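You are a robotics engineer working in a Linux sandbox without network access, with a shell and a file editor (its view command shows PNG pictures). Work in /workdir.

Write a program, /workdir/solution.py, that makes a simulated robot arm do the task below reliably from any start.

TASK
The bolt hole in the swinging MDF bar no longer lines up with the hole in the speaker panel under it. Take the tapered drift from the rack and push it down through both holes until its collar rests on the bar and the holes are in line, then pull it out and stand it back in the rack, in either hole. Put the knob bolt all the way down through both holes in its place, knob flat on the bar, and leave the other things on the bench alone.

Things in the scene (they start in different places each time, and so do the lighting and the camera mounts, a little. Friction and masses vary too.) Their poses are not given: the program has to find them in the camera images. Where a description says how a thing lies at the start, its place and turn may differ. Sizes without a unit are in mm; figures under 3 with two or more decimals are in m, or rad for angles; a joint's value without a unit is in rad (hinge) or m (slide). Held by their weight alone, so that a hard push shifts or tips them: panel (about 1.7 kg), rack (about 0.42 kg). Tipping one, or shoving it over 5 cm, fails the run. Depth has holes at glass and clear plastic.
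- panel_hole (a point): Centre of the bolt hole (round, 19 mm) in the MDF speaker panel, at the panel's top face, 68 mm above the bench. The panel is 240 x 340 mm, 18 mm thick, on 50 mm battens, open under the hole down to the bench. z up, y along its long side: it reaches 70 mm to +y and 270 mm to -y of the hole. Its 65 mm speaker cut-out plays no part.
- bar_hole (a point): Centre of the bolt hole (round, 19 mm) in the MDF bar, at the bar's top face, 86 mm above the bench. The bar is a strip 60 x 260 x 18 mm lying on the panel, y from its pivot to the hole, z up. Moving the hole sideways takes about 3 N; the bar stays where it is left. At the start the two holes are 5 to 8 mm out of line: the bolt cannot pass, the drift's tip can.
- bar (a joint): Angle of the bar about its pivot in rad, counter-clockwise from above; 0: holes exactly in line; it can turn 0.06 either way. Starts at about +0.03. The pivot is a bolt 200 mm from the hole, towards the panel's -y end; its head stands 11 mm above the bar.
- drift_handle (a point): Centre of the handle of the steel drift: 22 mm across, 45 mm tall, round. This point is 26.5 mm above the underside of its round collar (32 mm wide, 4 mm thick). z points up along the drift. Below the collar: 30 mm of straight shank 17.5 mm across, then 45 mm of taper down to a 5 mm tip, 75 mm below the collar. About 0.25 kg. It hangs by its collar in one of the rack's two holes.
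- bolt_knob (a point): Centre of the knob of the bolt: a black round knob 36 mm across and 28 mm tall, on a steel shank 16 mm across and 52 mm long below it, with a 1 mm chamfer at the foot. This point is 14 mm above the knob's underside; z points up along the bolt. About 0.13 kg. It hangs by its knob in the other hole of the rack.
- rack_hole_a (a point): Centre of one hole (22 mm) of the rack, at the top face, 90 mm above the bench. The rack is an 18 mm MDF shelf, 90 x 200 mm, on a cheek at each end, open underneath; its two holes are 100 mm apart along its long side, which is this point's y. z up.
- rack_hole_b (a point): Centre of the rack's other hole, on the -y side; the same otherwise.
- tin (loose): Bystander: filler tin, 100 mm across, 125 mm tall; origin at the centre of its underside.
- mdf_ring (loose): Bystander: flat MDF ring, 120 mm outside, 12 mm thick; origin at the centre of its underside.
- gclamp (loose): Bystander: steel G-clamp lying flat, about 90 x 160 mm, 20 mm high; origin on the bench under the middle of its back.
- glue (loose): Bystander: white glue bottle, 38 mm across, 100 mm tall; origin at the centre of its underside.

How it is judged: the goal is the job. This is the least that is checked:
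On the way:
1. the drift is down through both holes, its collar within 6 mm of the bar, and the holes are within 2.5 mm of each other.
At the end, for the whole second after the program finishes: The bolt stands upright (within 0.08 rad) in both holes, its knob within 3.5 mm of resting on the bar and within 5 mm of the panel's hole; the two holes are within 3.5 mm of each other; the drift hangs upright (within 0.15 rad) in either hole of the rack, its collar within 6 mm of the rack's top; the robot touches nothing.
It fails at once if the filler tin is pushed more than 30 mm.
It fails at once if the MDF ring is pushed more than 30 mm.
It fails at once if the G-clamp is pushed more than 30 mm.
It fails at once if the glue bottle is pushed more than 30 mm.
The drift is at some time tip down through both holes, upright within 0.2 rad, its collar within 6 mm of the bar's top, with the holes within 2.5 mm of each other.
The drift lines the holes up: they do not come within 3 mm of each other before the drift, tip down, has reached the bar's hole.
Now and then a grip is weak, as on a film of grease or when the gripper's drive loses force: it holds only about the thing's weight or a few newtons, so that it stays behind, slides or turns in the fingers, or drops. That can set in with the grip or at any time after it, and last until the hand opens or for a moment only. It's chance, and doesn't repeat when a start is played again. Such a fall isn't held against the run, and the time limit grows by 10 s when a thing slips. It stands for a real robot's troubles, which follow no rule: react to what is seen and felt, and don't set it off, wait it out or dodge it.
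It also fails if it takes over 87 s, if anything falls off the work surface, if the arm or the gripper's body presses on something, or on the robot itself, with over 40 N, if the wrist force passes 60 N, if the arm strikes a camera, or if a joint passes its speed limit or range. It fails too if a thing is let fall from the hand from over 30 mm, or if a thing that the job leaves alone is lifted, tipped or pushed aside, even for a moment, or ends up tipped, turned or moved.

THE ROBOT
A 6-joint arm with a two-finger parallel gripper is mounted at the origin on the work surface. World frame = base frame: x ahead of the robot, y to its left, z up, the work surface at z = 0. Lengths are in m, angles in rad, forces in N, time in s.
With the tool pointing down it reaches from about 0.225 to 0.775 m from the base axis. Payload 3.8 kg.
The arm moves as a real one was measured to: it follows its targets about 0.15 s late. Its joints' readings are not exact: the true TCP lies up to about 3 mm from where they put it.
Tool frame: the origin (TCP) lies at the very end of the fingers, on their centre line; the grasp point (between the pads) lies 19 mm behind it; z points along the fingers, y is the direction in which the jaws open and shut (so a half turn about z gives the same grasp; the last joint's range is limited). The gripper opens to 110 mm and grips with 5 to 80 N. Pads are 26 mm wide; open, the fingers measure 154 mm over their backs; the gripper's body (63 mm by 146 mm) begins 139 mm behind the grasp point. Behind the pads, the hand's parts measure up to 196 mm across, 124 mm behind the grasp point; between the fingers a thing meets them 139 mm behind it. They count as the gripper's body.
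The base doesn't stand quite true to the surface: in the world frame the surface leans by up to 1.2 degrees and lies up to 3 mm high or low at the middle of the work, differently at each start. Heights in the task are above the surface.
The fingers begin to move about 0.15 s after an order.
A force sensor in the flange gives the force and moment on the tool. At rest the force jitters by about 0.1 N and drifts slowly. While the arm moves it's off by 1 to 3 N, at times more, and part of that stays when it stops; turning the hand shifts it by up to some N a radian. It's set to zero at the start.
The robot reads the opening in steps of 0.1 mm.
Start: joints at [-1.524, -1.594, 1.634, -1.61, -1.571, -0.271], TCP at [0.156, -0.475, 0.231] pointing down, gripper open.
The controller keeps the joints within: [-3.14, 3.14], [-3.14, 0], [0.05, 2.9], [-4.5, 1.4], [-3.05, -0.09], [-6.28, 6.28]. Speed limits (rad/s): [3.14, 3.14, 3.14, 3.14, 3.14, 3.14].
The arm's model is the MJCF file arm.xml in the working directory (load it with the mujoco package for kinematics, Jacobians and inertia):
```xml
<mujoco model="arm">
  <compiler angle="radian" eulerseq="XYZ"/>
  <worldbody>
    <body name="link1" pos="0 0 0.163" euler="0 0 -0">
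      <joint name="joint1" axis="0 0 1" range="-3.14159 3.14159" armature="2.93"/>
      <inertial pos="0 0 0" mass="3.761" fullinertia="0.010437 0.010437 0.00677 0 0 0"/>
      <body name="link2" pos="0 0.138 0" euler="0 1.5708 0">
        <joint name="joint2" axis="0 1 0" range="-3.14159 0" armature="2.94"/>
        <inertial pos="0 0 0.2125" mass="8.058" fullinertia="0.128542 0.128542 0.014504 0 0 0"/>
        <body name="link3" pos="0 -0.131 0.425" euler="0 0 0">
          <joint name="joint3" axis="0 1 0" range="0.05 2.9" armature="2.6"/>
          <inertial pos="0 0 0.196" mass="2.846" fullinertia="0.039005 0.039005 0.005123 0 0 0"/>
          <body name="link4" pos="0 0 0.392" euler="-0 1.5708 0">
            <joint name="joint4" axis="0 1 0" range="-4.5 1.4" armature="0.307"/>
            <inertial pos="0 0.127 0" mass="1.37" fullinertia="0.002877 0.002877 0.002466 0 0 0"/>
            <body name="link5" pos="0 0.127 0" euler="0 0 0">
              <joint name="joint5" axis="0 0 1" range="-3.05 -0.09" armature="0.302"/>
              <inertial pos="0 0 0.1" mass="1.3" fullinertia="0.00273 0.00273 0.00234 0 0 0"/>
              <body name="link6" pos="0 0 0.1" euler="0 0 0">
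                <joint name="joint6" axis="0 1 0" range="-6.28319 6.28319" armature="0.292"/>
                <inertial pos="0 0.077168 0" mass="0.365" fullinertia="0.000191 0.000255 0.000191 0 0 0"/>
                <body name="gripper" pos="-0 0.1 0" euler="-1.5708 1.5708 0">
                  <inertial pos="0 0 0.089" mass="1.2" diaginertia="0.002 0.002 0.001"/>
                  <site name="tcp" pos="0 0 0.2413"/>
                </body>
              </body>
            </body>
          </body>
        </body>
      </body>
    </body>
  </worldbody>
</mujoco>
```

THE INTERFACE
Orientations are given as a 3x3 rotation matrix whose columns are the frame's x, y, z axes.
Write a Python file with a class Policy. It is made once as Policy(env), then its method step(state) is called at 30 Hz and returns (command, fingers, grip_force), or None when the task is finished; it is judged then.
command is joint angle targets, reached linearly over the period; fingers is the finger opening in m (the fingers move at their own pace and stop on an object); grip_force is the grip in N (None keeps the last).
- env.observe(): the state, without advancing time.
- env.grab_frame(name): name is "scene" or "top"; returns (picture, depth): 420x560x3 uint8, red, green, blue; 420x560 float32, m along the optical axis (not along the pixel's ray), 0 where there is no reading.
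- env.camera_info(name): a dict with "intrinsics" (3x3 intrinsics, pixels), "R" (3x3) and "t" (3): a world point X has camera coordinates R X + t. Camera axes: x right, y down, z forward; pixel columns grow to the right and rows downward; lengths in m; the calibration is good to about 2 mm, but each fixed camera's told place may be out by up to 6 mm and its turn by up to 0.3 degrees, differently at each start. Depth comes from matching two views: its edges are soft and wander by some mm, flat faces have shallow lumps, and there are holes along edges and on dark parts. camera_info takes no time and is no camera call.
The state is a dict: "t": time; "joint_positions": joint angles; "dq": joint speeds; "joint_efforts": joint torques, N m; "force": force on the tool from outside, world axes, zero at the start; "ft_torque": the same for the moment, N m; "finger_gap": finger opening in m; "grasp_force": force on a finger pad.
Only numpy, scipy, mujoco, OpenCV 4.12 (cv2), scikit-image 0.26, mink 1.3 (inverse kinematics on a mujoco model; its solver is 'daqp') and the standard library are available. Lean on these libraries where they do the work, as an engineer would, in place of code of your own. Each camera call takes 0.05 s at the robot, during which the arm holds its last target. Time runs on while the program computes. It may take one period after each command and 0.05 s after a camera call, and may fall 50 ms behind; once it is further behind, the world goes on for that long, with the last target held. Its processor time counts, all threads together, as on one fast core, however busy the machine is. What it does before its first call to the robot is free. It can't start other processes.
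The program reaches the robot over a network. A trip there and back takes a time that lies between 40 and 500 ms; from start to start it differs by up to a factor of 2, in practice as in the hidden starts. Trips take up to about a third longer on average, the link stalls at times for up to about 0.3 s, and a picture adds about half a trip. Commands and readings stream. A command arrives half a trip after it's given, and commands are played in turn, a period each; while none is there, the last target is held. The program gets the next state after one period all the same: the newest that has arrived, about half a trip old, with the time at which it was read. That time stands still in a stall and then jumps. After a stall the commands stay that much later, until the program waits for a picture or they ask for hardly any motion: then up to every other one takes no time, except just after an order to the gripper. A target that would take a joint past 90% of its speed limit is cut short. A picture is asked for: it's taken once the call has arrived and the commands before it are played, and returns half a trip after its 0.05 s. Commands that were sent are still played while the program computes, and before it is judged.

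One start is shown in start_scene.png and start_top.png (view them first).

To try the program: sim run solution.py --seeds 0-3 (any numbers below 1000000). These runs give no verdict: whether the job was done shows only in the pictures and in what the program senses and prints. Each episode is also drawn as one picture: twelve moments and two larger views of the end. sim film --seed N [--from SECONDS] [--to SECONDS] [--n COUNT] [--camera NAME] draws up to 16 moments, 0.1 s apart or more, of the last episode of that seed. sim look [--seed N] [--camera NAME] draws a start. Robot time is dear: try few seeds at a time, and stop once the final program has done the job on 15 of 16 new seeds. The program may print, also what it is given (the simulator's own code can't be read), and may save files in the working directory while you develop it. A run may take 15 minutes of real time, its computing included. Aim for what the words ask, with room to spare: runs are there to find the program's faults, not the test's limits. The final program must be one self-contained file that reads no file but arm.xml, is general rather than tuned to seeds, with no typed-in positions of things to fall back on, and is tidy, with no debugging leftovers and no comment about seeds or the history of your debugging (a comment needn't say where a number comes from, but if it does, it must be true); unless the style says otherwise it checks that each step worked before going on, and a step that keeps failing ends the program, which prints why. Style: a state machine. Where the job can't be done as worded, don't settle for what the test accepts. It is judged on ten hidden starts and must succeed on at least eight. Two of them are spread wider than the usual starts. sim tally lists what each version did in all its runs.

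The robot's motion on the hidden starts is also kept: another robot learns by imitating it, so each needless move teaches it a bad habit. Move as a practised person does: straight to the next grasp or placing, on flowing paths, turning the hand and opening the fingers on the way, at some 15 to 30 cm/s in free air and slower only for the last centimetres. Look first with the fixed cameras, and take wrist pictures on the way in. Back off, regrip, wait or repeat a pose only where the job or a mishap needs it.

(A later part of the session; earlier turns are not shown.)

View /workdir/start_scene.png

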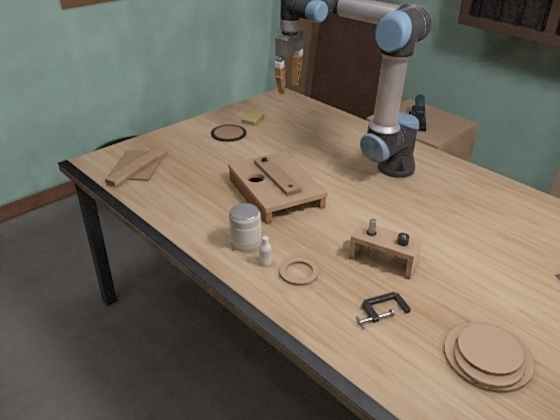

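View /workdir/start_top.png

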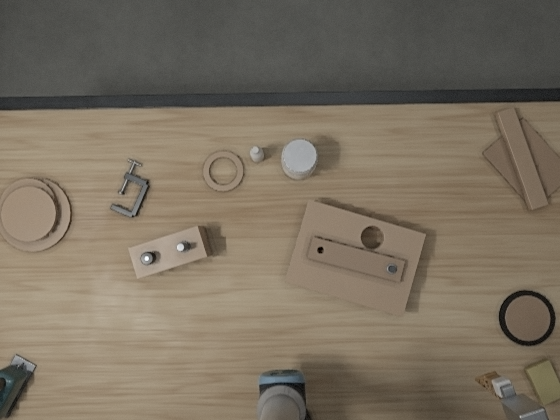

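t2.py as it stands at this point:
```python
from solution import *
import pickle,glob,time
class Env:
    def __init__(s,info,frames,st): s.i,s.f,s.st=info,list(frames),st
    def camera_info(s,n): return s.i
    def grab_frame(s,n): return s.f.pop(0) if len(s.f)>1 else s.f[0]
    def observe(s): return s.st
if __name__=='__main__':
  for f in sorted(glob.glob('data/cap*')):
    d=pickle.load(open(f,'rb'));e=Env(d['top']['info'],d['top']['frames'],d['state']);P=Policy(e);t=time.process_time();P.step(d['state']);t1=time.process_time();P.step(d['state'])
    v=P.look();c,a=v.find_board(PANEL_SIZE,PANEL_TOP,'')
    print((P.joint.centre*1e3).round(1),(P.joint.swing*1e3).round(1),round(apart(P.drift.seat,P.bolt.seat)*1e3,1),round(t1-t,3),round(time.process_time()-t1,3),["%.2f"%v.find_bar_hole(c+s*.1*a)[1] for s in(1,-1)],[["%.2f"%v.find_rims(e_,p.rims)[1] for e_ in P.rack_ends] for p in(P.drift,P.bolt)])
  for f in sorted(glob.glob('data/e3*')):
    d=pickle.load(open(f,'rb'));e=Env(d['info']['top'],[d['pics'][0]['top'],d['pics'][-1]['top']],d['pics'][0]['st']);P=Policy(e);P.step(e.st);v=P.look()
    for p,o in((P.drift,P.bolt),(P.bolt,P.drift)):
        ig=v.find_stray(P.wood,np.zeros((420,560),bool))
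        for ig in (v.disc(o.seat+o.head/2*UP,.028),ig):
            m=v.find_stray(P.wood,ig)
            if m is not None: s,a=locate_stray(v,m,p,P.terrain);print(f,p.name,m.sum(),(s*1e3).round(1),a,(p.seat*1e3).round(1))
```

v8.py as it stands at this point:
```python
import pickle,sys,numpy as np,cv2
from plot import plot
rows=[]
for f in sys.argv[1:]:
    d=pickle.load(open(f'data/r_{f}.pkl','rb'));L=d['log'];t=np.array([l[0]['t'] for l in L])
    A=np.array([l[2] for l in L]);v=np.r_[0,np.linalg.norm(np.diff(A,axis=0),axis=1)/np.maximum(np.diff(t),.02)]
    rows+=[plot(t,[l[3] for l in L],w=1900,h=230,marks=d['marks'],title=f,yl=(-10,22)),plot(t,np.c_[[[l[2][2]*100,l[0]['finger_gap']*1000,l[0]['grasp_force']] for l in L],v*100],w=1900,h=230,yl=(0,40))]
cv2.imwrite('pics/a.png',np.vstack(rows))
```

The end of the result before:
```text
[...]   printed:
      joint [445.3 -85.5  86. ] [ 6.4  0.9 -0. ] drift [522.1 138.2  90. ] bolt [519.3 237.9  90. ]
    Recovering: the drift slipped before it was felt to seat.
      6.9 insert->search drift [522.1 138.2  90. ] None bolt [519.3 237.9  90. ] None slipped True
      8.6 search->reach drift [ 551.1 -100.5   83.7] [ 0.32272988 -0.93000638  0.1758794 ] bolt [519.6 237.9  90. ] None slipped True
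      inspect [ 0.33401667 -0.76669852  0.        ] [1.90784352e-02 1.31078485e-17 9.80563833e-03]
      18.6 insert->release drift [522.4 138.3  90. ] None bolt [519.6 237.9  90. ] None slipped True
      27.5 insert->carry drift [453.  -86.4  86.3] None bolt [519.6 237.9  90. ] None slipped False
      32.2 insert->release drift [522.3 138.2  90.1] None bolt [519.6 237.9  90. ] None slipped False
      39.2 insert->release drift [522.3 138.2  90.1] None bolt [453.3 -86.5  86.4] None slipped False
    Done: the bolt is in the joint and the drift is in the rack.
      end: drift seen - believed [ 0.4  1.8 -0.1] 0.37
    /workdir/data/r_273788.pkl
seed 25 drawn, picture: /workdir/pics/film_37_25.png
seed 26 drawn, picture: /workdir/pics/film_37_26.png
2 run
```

```bash
cd /workdir; cat > t9.py <<'E'
from t2 import *
import sys
st=pickle.load(open('data/cap0.pkl','rb'))['state']
def load(a):
    f,k,name=a.split(':')
    d=pickle.load(open(f'data/r_{f}.pkl','rb'));e=Env(d['info'],[d['pics'][0][1],d['pics'][0][1],d['pics'][int(k)][1]],st);P=Policy(e)
    sc=pickle.load(open('data/cap0.pkl','rb'))['scene']['info'];e.camera_info=lambda n:d['info'] if n=='top' else sc
    P.step(st);v=P.look()
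    p,o=(P.drift,P.bolt) if name=='d' else (P.bolt,P.drift)
    m=v.find_stray(P.bare_view,v.covered_by(o));p.seat,p.axis=locate_stray(v,m,p,P.terrain)
    P.jobs.appendleft((p,p.home));h=P.hand;g=np.r_[LOOKOUT,P.yaw,0,0];h.joints=P.kinematics.follow(h.joints,h.pose,g);h.pose=g
    return P,p,v,m,d['pics'][int(k)][1][0]
if __name__=='__main__':
  ims=[]
  for a in sys.argv[1:]:
    P,p,v,m,im=load(a);t=time.process_time()
    try: g=P.plan_lying_grasp();print(a,p.seat.round(3),p.axis.round(2),'OK',g.round(2),P.upright_angles.round(2),round(time.process_time()-t,2))
    except Failure: print(a,p.seat.round(3),p.axis.round(2),'FAIL',round(time.process_time()-t,2))
    c=np.argwhere(m).mean(0).astype(int);sl=np.s_[c[0]-50:c[0]+50,c[1]-50:c[1]+50]
    vv,uu=np.indices((420,560));H=P.terrain.height(P.cameras['top'].lift(np.c_[uu.ravel(),vv.ravel()],0.)).reshape(420,560)
    z=cv2.applyColorMap(np.clip(H/.1*255,0,255).astype('u1'),cv2.COLORMAP_TURBO);z[m]=255
    o=[cv2.resize(x[sl],None,fx=3.6,fy=3.6,interpolation=0) for x in(im[...,::-1],z)]
    for q in(p.seat,p.seat+p.axis*p.head,p.seat-p.axis*p.length): cv2.circle(o[0],tuple(((P.cameras['top'].project(q)-c[::-1]+50.5)*3.6).astype(int)),2,(255,0,255),-1)
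    ims.append(np.vstack(o))
  cv2.imwrite('pics/b.png',np.hstack(ims[:5]))
E
python t9.py 585745:-1:b 454804:-1:b 243329:-1:d 599126:-1:d 952823:-1:d
```

View /workdir/pics/b.png

```text
585745:-1:b [ 0.451 -0.016  0.021] [-0.66  0.71 -0.24] FAIL 0.04
454804:-1:b [0.605 0.011 0.018] [ 0.24 -0.97  0.  ] FAIL 0.0
243329:-1:d [ 0.532 -0.042  0.016] [0.06 0.98 0.18] FAIL 0.0
599126:-1:d [0.52  0.12  0.016] [0.44 0.88 0.18] FAIL 0.01
952823:-1:d [ 0.286 -0.091  0.016] [-0.63 -0.75  0.18] FAIL 0.03
```

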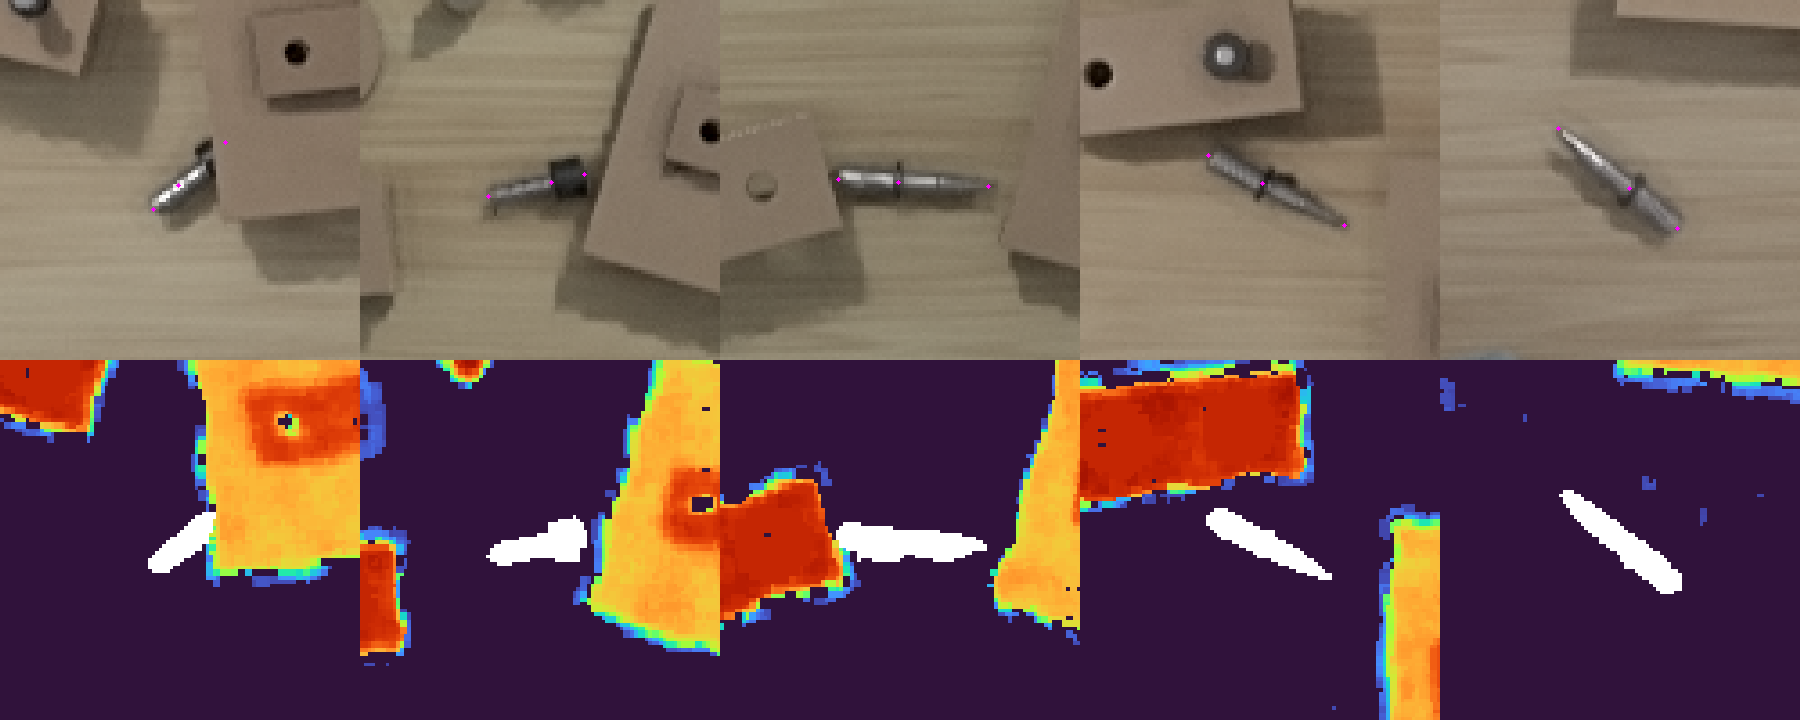

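```bash
cd /workdir; python v8.py 243329 273788; python t9.py 243329:4:d 243329:-1:d;  sed -n '/^class Policy/,$p' solution.py
```

View /workdir/pics/a.png

```text
243329:4:d [ 0.545 -0.042  0.016] [-0.2   0.96  0.18] OK [ 0.54 -0.02  0.01  0.2  -0.17  0.  ] [0.2  1.23 0.  ] 0.04
243329:-1:d [ 0.532 -0.042  0.016] [0.06 0.98 0.18] FAIL 0.0
class Policy:
    """Each state is a generator that yields once a period and returns the next state."""

    def __init__(self, env):
        self.env = env
        self.kinematics = Kinematics()
        self.drift, self.bolt = make_drift(), make_bolt()
        self.jobs = deque()
        self.hand = None
        self.sighted = False        # whether the hand has been found in the camera's picture
        self.held = None            # the held part's seat, in the tool frame
        self.held_gap = 0.0
        self.upright_angles = None  # the hand's angles at which the held part hangs upright
        self.pick_pose = None       # where the hand last held the part at rest
        self.slipped = False        # whether the present grip has given way at any time
        self.crooked = False        # whether the part's lean in the fingers is in doubt
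        self.mishaps = 0
        self.machine = self.run()

    def step(self, state):
        if self.hand is not None:
            self.hand.sense(state)
        try:
            next(self.machine)
        except StopIteration:
            return None
        return self.hand.joints, self.hand.opening, self.hand.grip

    def run(self):
        state = self.survey
        try:
            while state is not None:
                state = yield from state()
            print("Done: the bolt is in the joint and the drift is in the rack.")
        except Failure as failure:
            print(f"Stopped in '{state.__name__}': {failure}.")

    # States.

    def survey(self):
        """Look at the bench and draw up the jobs."""
        for tries_left in (2, 1, 0):
            try:
                across = self.map_scene()
                break
            except Failure:
                if not tries_left:
                    raise
        self.hand = Hand(self.kinematics, self.env.observe())
        self.yaw = nearest_yaw(np.arctan2(across[1], across[0]), self.hand.pose[3])
        self.jobs.extend([(self.drift, self.joint), (self.drift, self.drift.home), (self.bolt, self.joint)])
        yield
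        return self.reach

    def reach(self):
        """Bring the open fingers round the part."""
        hand, part = self.hand, self.part
        goal = self.plan_grasp() if part.axis is None else self.plan_lying_grasp()
        hand.opening = part.width + JAW_ROOM
        if apart(hand.pose, goal) < 0.05:
            yield from hand.wait(lambda: hand.gap > part.width + JAW_ROOM / 2, 1.0)

        if not self.sighted:
            hover = at_height(goal, part.seat[2] + part.head + 0.02)
            yield from hand.travel(timed(route(hand.pose, hover, self.floor(hover))))
            yield from self.sight_hand()
        if apart(hand.pose, goal) < 0.018 and np.abs(hand.pose[3:] - goal[3:]).max() < 0.1:
            bend = at_height(goal, (hand.pose[2] + goal[2]) / 2)
            path = bezier(hand.pose, at_height(bend, hand.pose[2] * 0.6 + goal[2] * 0.4), bend, goal)
        else:
            path = route(hand.pose, goal, self.floor(goal))
        arrived = yield from hand.travel(timed(path), self.bumped)
        if not arrived:
            self.note(f"the hand touched something on its way to the {part.name}")
            yield from hand.go_straight(at_height(hand.pose, hand.actual[2] + 0.02))
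            return self.search
        self.held = (part.seat - goal[:3]) @ hand_axes(goal)
        return self.grasp

    def grasp(self):
        """Close, and check that the fingers have stopped on the part."""
        hand, part = self.hand, self.part
        hand.opening, hand.grip = 0.0, part.grip
        gaps = deque(maxlen=3)

        def closed():
            gaps.append(hand.gap)
            squeezing = hand.pad_force > 0.15 * part.grip or hand.gap < 0.004
            return squeezing and len(gaps) == gaps.maxlen and np.ptp(gaps) < 0.0004

        yield from hand.wait(closed, 1.5)
        if not part.width - 0.007 < hand.gap < part.width + 0.003:
            self.note(f"the fingers closed to {hand.gap * 1000:.0f} mm on the {part.name}")
            return self.search
        self.pick_pose, self.held_gap, self.slipped = hand.pose.copy(), hand.gap, False
        return self.insert if part.sticks_in(self.hole) else self.carry

    def carry(self):
        """Draw the part out and take it to just above its hole, watching the grip."""
        hand, part = self.hand, self.part
        if self.crooked and abs(self.upright_angles[1]) < 0.01:    # turn its lean towards the camera
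            sight = self.cameras["scene"].centre - self.hole.centre
            self.upright_angles[0] = nearest_yaw(np.arctan2(sight[1], sight[0]), hand.pose[3])
        goal = np.r_[self.hole.centre + 0.3 * self.hole.swing, self.upright_angles]
        goal[:3] -= hand_axes(goal) @ self.held
        floor = self.floor(goal, hang=goal[2] - self.hole.centre[2] + part.length + part.slide - 0.004)
        goal[2] = floor(goal, 0.02)[0]

        def trouble():
            if self.grip_failing():
                if apart(hand.pose, self.pick_pose) < 0.004:
                    return True
                hand.grip = FULL_GRIP
            still_seated = hand.actual[2] < self.pick_pose[2] + 0.003 and hand.load[2] > 0
            return self.lost() or (self.bumped() and not still_seated)

        path = timed(route(hand.pose, goal, floor), 0.0 if self.crooked else ARRIVAL_SPEED)
        arrived = yield from hand.travel(path, trouble)
        hand.grip = part.grip
        if arrived:
            return self.inspect if self.crooked else self.insert
        if apart(hand.pose, self.pick_pose) < 0.015:
            self.note(f"the {part.name} did not come up with the hand")
            return self.put_back
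        if self.lost():
            self.note(f"the {part.name} fell on the way")
            return self.search
        self.note(f"the {part.name} touched something on the way")
        yield from hand.go_straight(np.r_[hand.actual + 0.03 * UP, hand.pose[3:]])
        self.doubt_grip()
        return self.carry

    def inspect(self):
        """See from the side how the part hangs, and lean the hand so that it hangs upright."""
        hand, part = self.hand, self.part
        yield from hand.settle(0.002)
        self.crooked = False
        axes = hand_axes(hand.pose)
        above_seat = part.head if part.axis is None else part.head / 2     # the best known point
        pivot = hand.pose[:3] + axes @ self.held + above_seat * UP
        towards = np.cross(UP, axes[:, 1])
        if not self.shows_lean(hand.pose[3]):
            return self.insert
        lean = self.look("scene").find_lean(self.side_view, part, pivot, above_seat, towards)
        if lean == 0:
            return self.insert
        seat = pivot + above_seat * (np.sin(lean) * towards - np.cos(lean) * UP)
        self.held = (seat - hand.pose[:3]) @ axes
        self.upright_angles[1] -= lean
        goal = np.r_[self.hole.centre, self.upright_angles]
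        goal[:3] -= hand_axes(goal) @ self.held
        yield from hand.go_straight(at_height(goal, hand.pose[2] + 0.01))
        return self.insert

    def put_back(self):
        """Lower a badly held part to where it came from, for a fresh grip."""
        hand, part = self.hand, self.part
        yield from hand.go_straight(at_height(self.pick_pose, hand.pose[2]))
        outcome = yield from self.lower(Hole(part.seat, RACK_RADIUS), self.pick_pose, 0.04, overtravel=0.0)
        yield from self.let_go()
        in_place = outcome is not Outcome.BLOCKED and (part.rests_in(part.home) or part.rests_in(self.joint))
        return self.reach if in_place else self.search

    def insert(self):
        """Lower the part until its head seats, feeling for the hole if the tip misses it."""
        hand, part, hole = self.hand, self.part, self.hole
        upright = abs(hand.pose[4]) < 0.05
        speed = 0.06 if hole is not self.joint and upright and not self.slipped else 0.028
        aim = hand.pose.copy()
        outcome = yield from self.lower(hole, aim, speed, part.overtravel)
        if outcome is Outcome.BLOCKED:
            self.note(f"the {part.name}'s tip missed the hole")
            for offset in self.search_pattern():
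                above = at_height(aim, hand.actual[2] + 0.003)
                above[:3] += offset
                yield from hand.go_straight(at_height(hand.pose, above[2]))
                yield from hand.go_straight(above)
                outcome = yield from self.lower(hole, above, 0.02, part.overtravel)
                if outcome is not Outcome.BLOCKED:
                    break

        if outcome is Outcome.BLOCKED:
            self.doubt_grip()
            return self.carry
        if outcome is not Outcome.SEATED:
            self.note(f"the {part.name} slipped before it was felt to seat")
            yield from self.let_go()
            return self.search

        seat = hand.actual + hand_axes(hand.pose) @ self.held
        sound = (not self.slipped and abs(seat[2] - hole.centre[2]) < 0.004
                 and np.abs(hand.pose[3:] - [self.level_yaw(), 0, 0]).max() < 0.01)
        if not sound:               # only along the jaw axis do the fingers still centre the part
            jaw = hand_axes(hand.pose)[:, 1]
            seat = hole.centre + hole.swing + jaw * ((seat - hole.centre - hole.swing) @ jaw)
        part.seat, part.axis = seat, None
        self.pick_pose, self.crooked = np.r_[hand.actual, hand.pose[3:]], False
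        if hole is self.joint:
            hole.centre, hole.swing = seat.copy(), np.zeros(3)
        self.finish_job()
        return self.carry if sound and self.jobs and self.part is part else self.release

    def release(self):
        yield from self.let_go()
        return self.reach if self.jobs else self.withdraw

    def search(self):
        """Stand aside and find the part again with the top camera."""
        hand, part = self.hand, self.part
        hand.opening = part.width + JAW_ROOM
        yield from hand.wait(lambda: hand.gap > part.width + 0.004, 1.0)
        lookout = np.r_[LOOKOUT, self.level_yaw(), 0.0, 0.0]
        yield from hand.travel(timed(route(hand.pose, lookout, self.floor(lookout))))
        other = self.bolt if part is self.drift else self.drift

        last = None
        for _ in range(8):          # it may still be rolling
            view = self.look()
            mask = view.find_stray(self.bare_view, ignore=view.covered_by(other))
            if mask is not None:
                part.seat, part.axis = locate_stray(view, mask, part, self.terrain)
                if part.axis is None or (last is not None and apart(part.seat, last) < 0.003):
                    break
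                last = part.seat
            yield
        if mask is None:
            raise Failure(f"the {part.name} is nowhere to be seen")
        self.update_rack(view, other)

        self.crooked = False
        hole = next((hole for hole in (part.home, self.joint) if part.rests_in(hole)), None)
        if hole is not None:
            part.seat = view.find_rims(at_height(part.seat, hole.centre[2]), part.rims)[0]
            if hole is self.hole and not hole.swing.any():
                self.finish_job()
        elif not part.sticks_in(self.hole):
            self.doubt_grip()
        return self.reach if self.jobs else None

    def withdraw(self):
        yield from self.hand.go_straight(at_height(self.hand.pose, self.hand.pose[2] + 0.06))
        yield from self.hand.settle(0.01)
        return None

    # Bookkeeping.

    @property
    def part(self):
        return self.jobs[0][0]

    @property
    def hole(self):
        return self.jobs[0][1]

    def finish_job(self):
        part, hole = self.jobs.popleft()
        if not self.jobs or self.jobs[0] != (part, self.joint):
            self.mishaps = 0

    def doubt_grip(self):
        """Take the part by way of the rack, whose wider hole stands it up for a fresh grip."""
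        self.slipped = self.crooked = True
        if self.hole is not self.part.home:
            self.jobs.appendleft((self.part, self.part.home))

    def note(self, mishap):
        self.mishaps += 1
        if self.mishaps > MAX_MISHAPS:
            raise Failure(f"{mishap}, after {MAX_MISHAPS} other mishaps in the same job")
        print(f"Recovering: {mishap}.")

    # Looking.

    def look(self, camera="top"):
        return View(self.cameras[camera], *self.env.grab_frame(camera))

    def map_scene(self):
        """Find the bench, the bar's hole, the drift and the bolt; returns the way across the bar."""
        told = {name: Camera.from_info(self.env.camera_info(name)) for name in ("top", "scene")}
        picture, depth = self.env.grab_frame("top")
        bench = self.kinematics.axes, self.kinematics.origin = fit_bench(told["top"].cloud(depth))
        self.cameras = {name: camera.in_frame(*bench) for name, camera in told.items()}
        self.side_view = self.look("scene")
        view = View(self.cameras["top"], picture, depth)

        centre, along = view.find_board(PANEL_SIZE, PANEL_TOP, "panel")
        hole, match = max((view.find_bar_hole(centre + end * PANEL_HOLE_Y * along) for end in (1, -1)),
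                          key=lambda found: found[1])
        if match < 0.3:
            raise Failure("the bar's hole is not to be seen")
        across = np.cross(along * np.sign((hole - centre) @ along), UP)
        side = -1 if (hole - centre) @ across > 0.002 else 1    # the bar is expected to lie to -x
        self.joint = Hole(hole, JOINT_RADIUS, side * MISALIGNMENT * across)

        self.rack_ends = self.find_rack(view)
        knobs = [view.find_rims(end, self.bolt.rims) for end in self.rack_ends]
        if knobs[0][1] > knobs[1][1]:
            self.rack_ends = self.rack_ends[::-1]
        for part, end in zip((self.drift, self.bolt), self.rack_ends):
            part.seat, match = view.find_rims(end, part.rims)
            if match < 0.12:
                raise Failure(f"the {part.name} is not to be seen in the rack")
            part.home = Hole(part.seat.copy(), RACK_RADIUS)

        self.terrain = Terrain(view, (self.drift, self.bolt))
        for part in (self.drift, self.bolt):
            view.erase(view.covered_by(part), sample=view.disc(self.rack_ends.mean(axis=0), 0.015))
        self.bare_view = view
        return across

    def find_rack(self, view):
        centre, along = view.find_board(RACK_SIZE, RACK_TOP, "rack")
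        return np.array([centre + RACK_HOLE_Y * along, centre - RACK_HOLE_Y * along])

    def update_rack(self, view, resting):
        """Follow the rack if a fall has knocked it along, and the part that hangs in it."""
        try:
            ends = self.find_rack(view)
        except Failure:             # the fallen part hides its outline
            return
        if apart(ends[0], self.rack_ends[0]) > apart(ends[1], self.rack_ends[0]):
            ends = ends[::-1]
        if np.abs(ends - self.rack_ends).max() > 0.005:
            for part, shift in zip((self.drift, self.bolt), ends - self.rack_ends):
                part.home.centre = part.home.centre + shift
            self.rack_ends = ends
        resting.seat = view.find_rims(resting.home.centre, resting.rims)[0]

    def sight_hand(self):
        """Take out the offset between the camera's world and the robot's."""
        hand = self.hand
        yield from hand.settle(0.004)
        view = self.look()
        hand.sense(self.env.observe())
        shift = view.find_cap(hand.actual)
        self.kinematics.origin = self.kinematics.origin - self.kinematics.axes @ shift
        hand.pose[:3] += shift
        self.sighted = True

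    # Planning.

    def floor(self, goal, hang=None):
        """The least TCP height on the way to a pose; `hang` is what a held part needs below it."""
        parts = [part for part in (self.drift, self.bolt) if hang is None or part is not self.part]
        leaning = max(abs(self.hand.pose[4]), abs(goal[4])) > 0.1

        def least(points, slack):
            heights = self.terrain.height(points, 0.05 + slack, parts) + 0.010
            if hang is not None:
                heights = np.maximum(heights, self.terrain.height(points, 0.02 + slack, parts) + hang)
            return np.maximum(heights, SWING_HEIGHT) if leaning else heights
        return least

    def level_yaw(self):
        """The working yaw, give or take the whole half turns that the hand has made since."""
        return self.yaw + np.pi * np.trunc((self.hand.pose[3] - self.yaw) / 3.0)

    def shows_lean(self, yaw):
        """Whether the scene camera looks along the jaw axis enough to see a part lean about it."""
        sight = self.cameras["scene"].centre - self.hole.centre
        return abs(np.cos(np.arctan2(sight[1], sight[0]) - yaw)) > 0.6

    def plan_grasp(self):
        """From above, with the jaws across the bar: the way in which they are stiffest and centre."""
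        self.upright_angles = np.array([self.level_yaw(), 0.0, 0.0])
        return np.r_[self.part.seat + self.part.grip_height * UP, self.upright_angles]

    def plan_lying_grasp(self):
        """A leaning grasp of the head, from which leaning the other way stands the part up."""
        hand, part = self.hand, self.part
        others = [other for other in (self.drift, self.bolt) if other is not part]
        outline = hand_outline(part.width + JAW_ROOM)
        pinch = part.seat + part.axis * (part.head / 2 + 0.003)
        bearing = np.arctan2(part.axis[0], -part.axis[1])
        yaw = nearest_yaw(bearing, hand.pose[3])
        sign = np.sign(np.cos(yaw - bearing))
        turn = np.arccos(part.axis[2])
        swivels = sorted(np.linspace(-np.pi, np.pi, 17), key=lambda s: (not self.shows_lean(yaw + s), abs(s)))

        def attain(joints, start, pose):
            points = pose[:3] + outline @ hand_axes(pose).T
            if (points[:, 2] < self.terrain.height(points, 0.0, others) + 0.002).any():
                return None
            joints = self.kinematics.follow(joints, start, pose)
            if joints is None:
                return None
            wrist = self.kinematics.wrist(joints)
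            return joints if (wrist[:, 2] > self.terrain.height(wrist, 0.07, others) + 0.08).all() else None

        for lean in turn * np.array([0.45, 0.35, 0.25, 0.12, 0.0]):
            grasp = np.r_[pinch, yaw, sign * lean, 0.0]
            grasp[:3] += 0.010 * hand_axes(grasp)[:, 2]
            joints = attain(hand.joints, hand.pose, grasp)
            if joints is None:
                continue
            held = (part.seat - grasp[:3]) @ hand_axes(grasp)
            for swivel in swivels:
                racked = np.r_[part.home.centre + 0.008 * UP, yaw + swivel, sign * (lean - turn), 0.0]
                racked[:3] -= hand_axes(racked) @ held
                if attain(joints, grasp, racked) is not None:
                    self.upright_angles = racked[3:]
                    return grasp
        raise Failure(f"the fallen {part.name} lies where the hand can't take it")

    def search_pattern(self):
        """Offsets at which to try the tip, the likeliest first."""
        hand, part, hole = self.hand, self.part, self.hole
        jaw = hand_axes(hand.pose)[:, 1]
        tip = hand.actual[2] + (hand_axes(hand.pose) @ self.held)[2] - part.length
        if hole is self.joint and tip < BAR_TOP - 0.010:    # through the bar, on the panel
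            return [0.0025 * k * jaw for k in (1, -1, 2, -2)]
        step = 1.2 * (hole.radius - part.tip_radius)
        pattern = ((1, 0), (-1, 0), (0, 1), (0, -1), (2, 0), (-2, 0),
                   (1, 1), (-1, 1), (-1, -1), (1, -1), (3, 0), (-3, 0))
        return [step * (i * np.cross(UP, jaw) + j * jaw) for i, j in pattern]

    # Feeling.

    def lost(self):
        return self.hand.gap < self.part.width - 0.009

    def grip_failing(self):
        """The pads have gone slack, or close in as the part slides towards their softer tips."""
        hand = self.hand
        failing = hand.pad_force < 0.75 * self.part.grip or hand.gap < self.held_gap - 0.00055
        self.slipped |= failing
        return failing

    def bumped(self):
        return np.linalg.norm(self.hand.load) > BUMP_FORCE

    def let_go(self):
        hand = self.hand
        hand.opening = hand.gap + JAW_ROOM if hand.gap > 0.01 else self.part.width + JAW_ROOM
        opened = yield from hand.wait(lambda: hand.gap > hand.opening - JAW_ROOM + 0.006, 2.0)
        if not opened:
            raise Failure("the fingers do not open")

    def lower(self, hole, aim, speed, overtravel):
        """Lower the held part over `aim`, giving way to the hole's walls; returns an Outcome.

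        While the bar is out of line, the tip enters between the two holes' centres and is led
        over to the panel's as the taper takes hold.
        """
        hand, part = self.hand, self.part
        seated = hole.centre[2] - (hand_axes(aim) @ self.held)[2]     # TCP height with the head down
        jaw = hand_axes(aim)[:, 1] * (-1 if hole.swing @ hand_axes(aim)[:, 1] < 0 else 1)
        sideways = np.array([jaw, np.cross(UP, jaw)])
        recent = deque([np.inf] * LAG_STEPS, maxlen=LAG_STEPS)
        pose, rate = at_height(aim, hand.pose[2]), max(-hand.velocity[2], 0.0)
        presses, pressed_at = 0, np.inf

        def lead(z):
            return np.interp(part.length - (z - seated), (0.0, 0.016, 0.045), (0.3, 0.75, 1.1))

        while not self.lost():
            self.grip_failing()
            height, actual = pose[2] - seated, hand.actual[2] - seated
            entry = part.length + (part.slide if self.slipped else 0.008)
            if actual > entry - 0.005:
                hand.track_zero(0.25)
            side_load = sideways @ hand.load
            if actual < pressed_at - 0.0015:
                presses = 0

            if hand.load[2] > SEAT_FORCE + 0.7 * np.linalg.norm(side_load):
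                presses, pressed_at, rate = presses + 1, actual, 0.0
                pose[2] = max(pose[2], hand.actual[2])
                if presses >= 3:
                    yield from hand.command(pose)
                    return Outcome.SEATED if actual < part.slide + 0.003 else Outcome.BLOCKED
            elif height <= -overtravel:
                if actual < 0.0005 - overtravel:
                    return Outcome.UNSURE
            elif hand.actual[2] < recent[0] + 0.0005:       # otherwise the link has stalled
                wanted = min(np.sqrt(speed ** 2 + 2 * 0.4 * max(height - entry, 0.0)),
                             TOUCH_SPEED + 3.5 * max(height - 0.002, 0.0))
                rate = min(wanted, rate + ACCELERATION * DT, TOUCH_SPEED if presses else SPEED)
                pose[:3] += hole.swing * (lead(pose[2] - rate * DT) - lead(pose[2])) - rate * DT * UP
                drag = BAR_DRAG if hole.swing.any() and actual > 0.012 else 1.0
                excess = side_load - np.clip(side_load, (-drag, -1.0), 1.0)
                if actual < entry and not presses:
                    pose[:3] += GIVE * np.clip(excess, -6.0, 6.0) @ sideways * DT
            recent.append(pose[2])
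            yield from hand.command(pose)
        return Outcome.LOST
```

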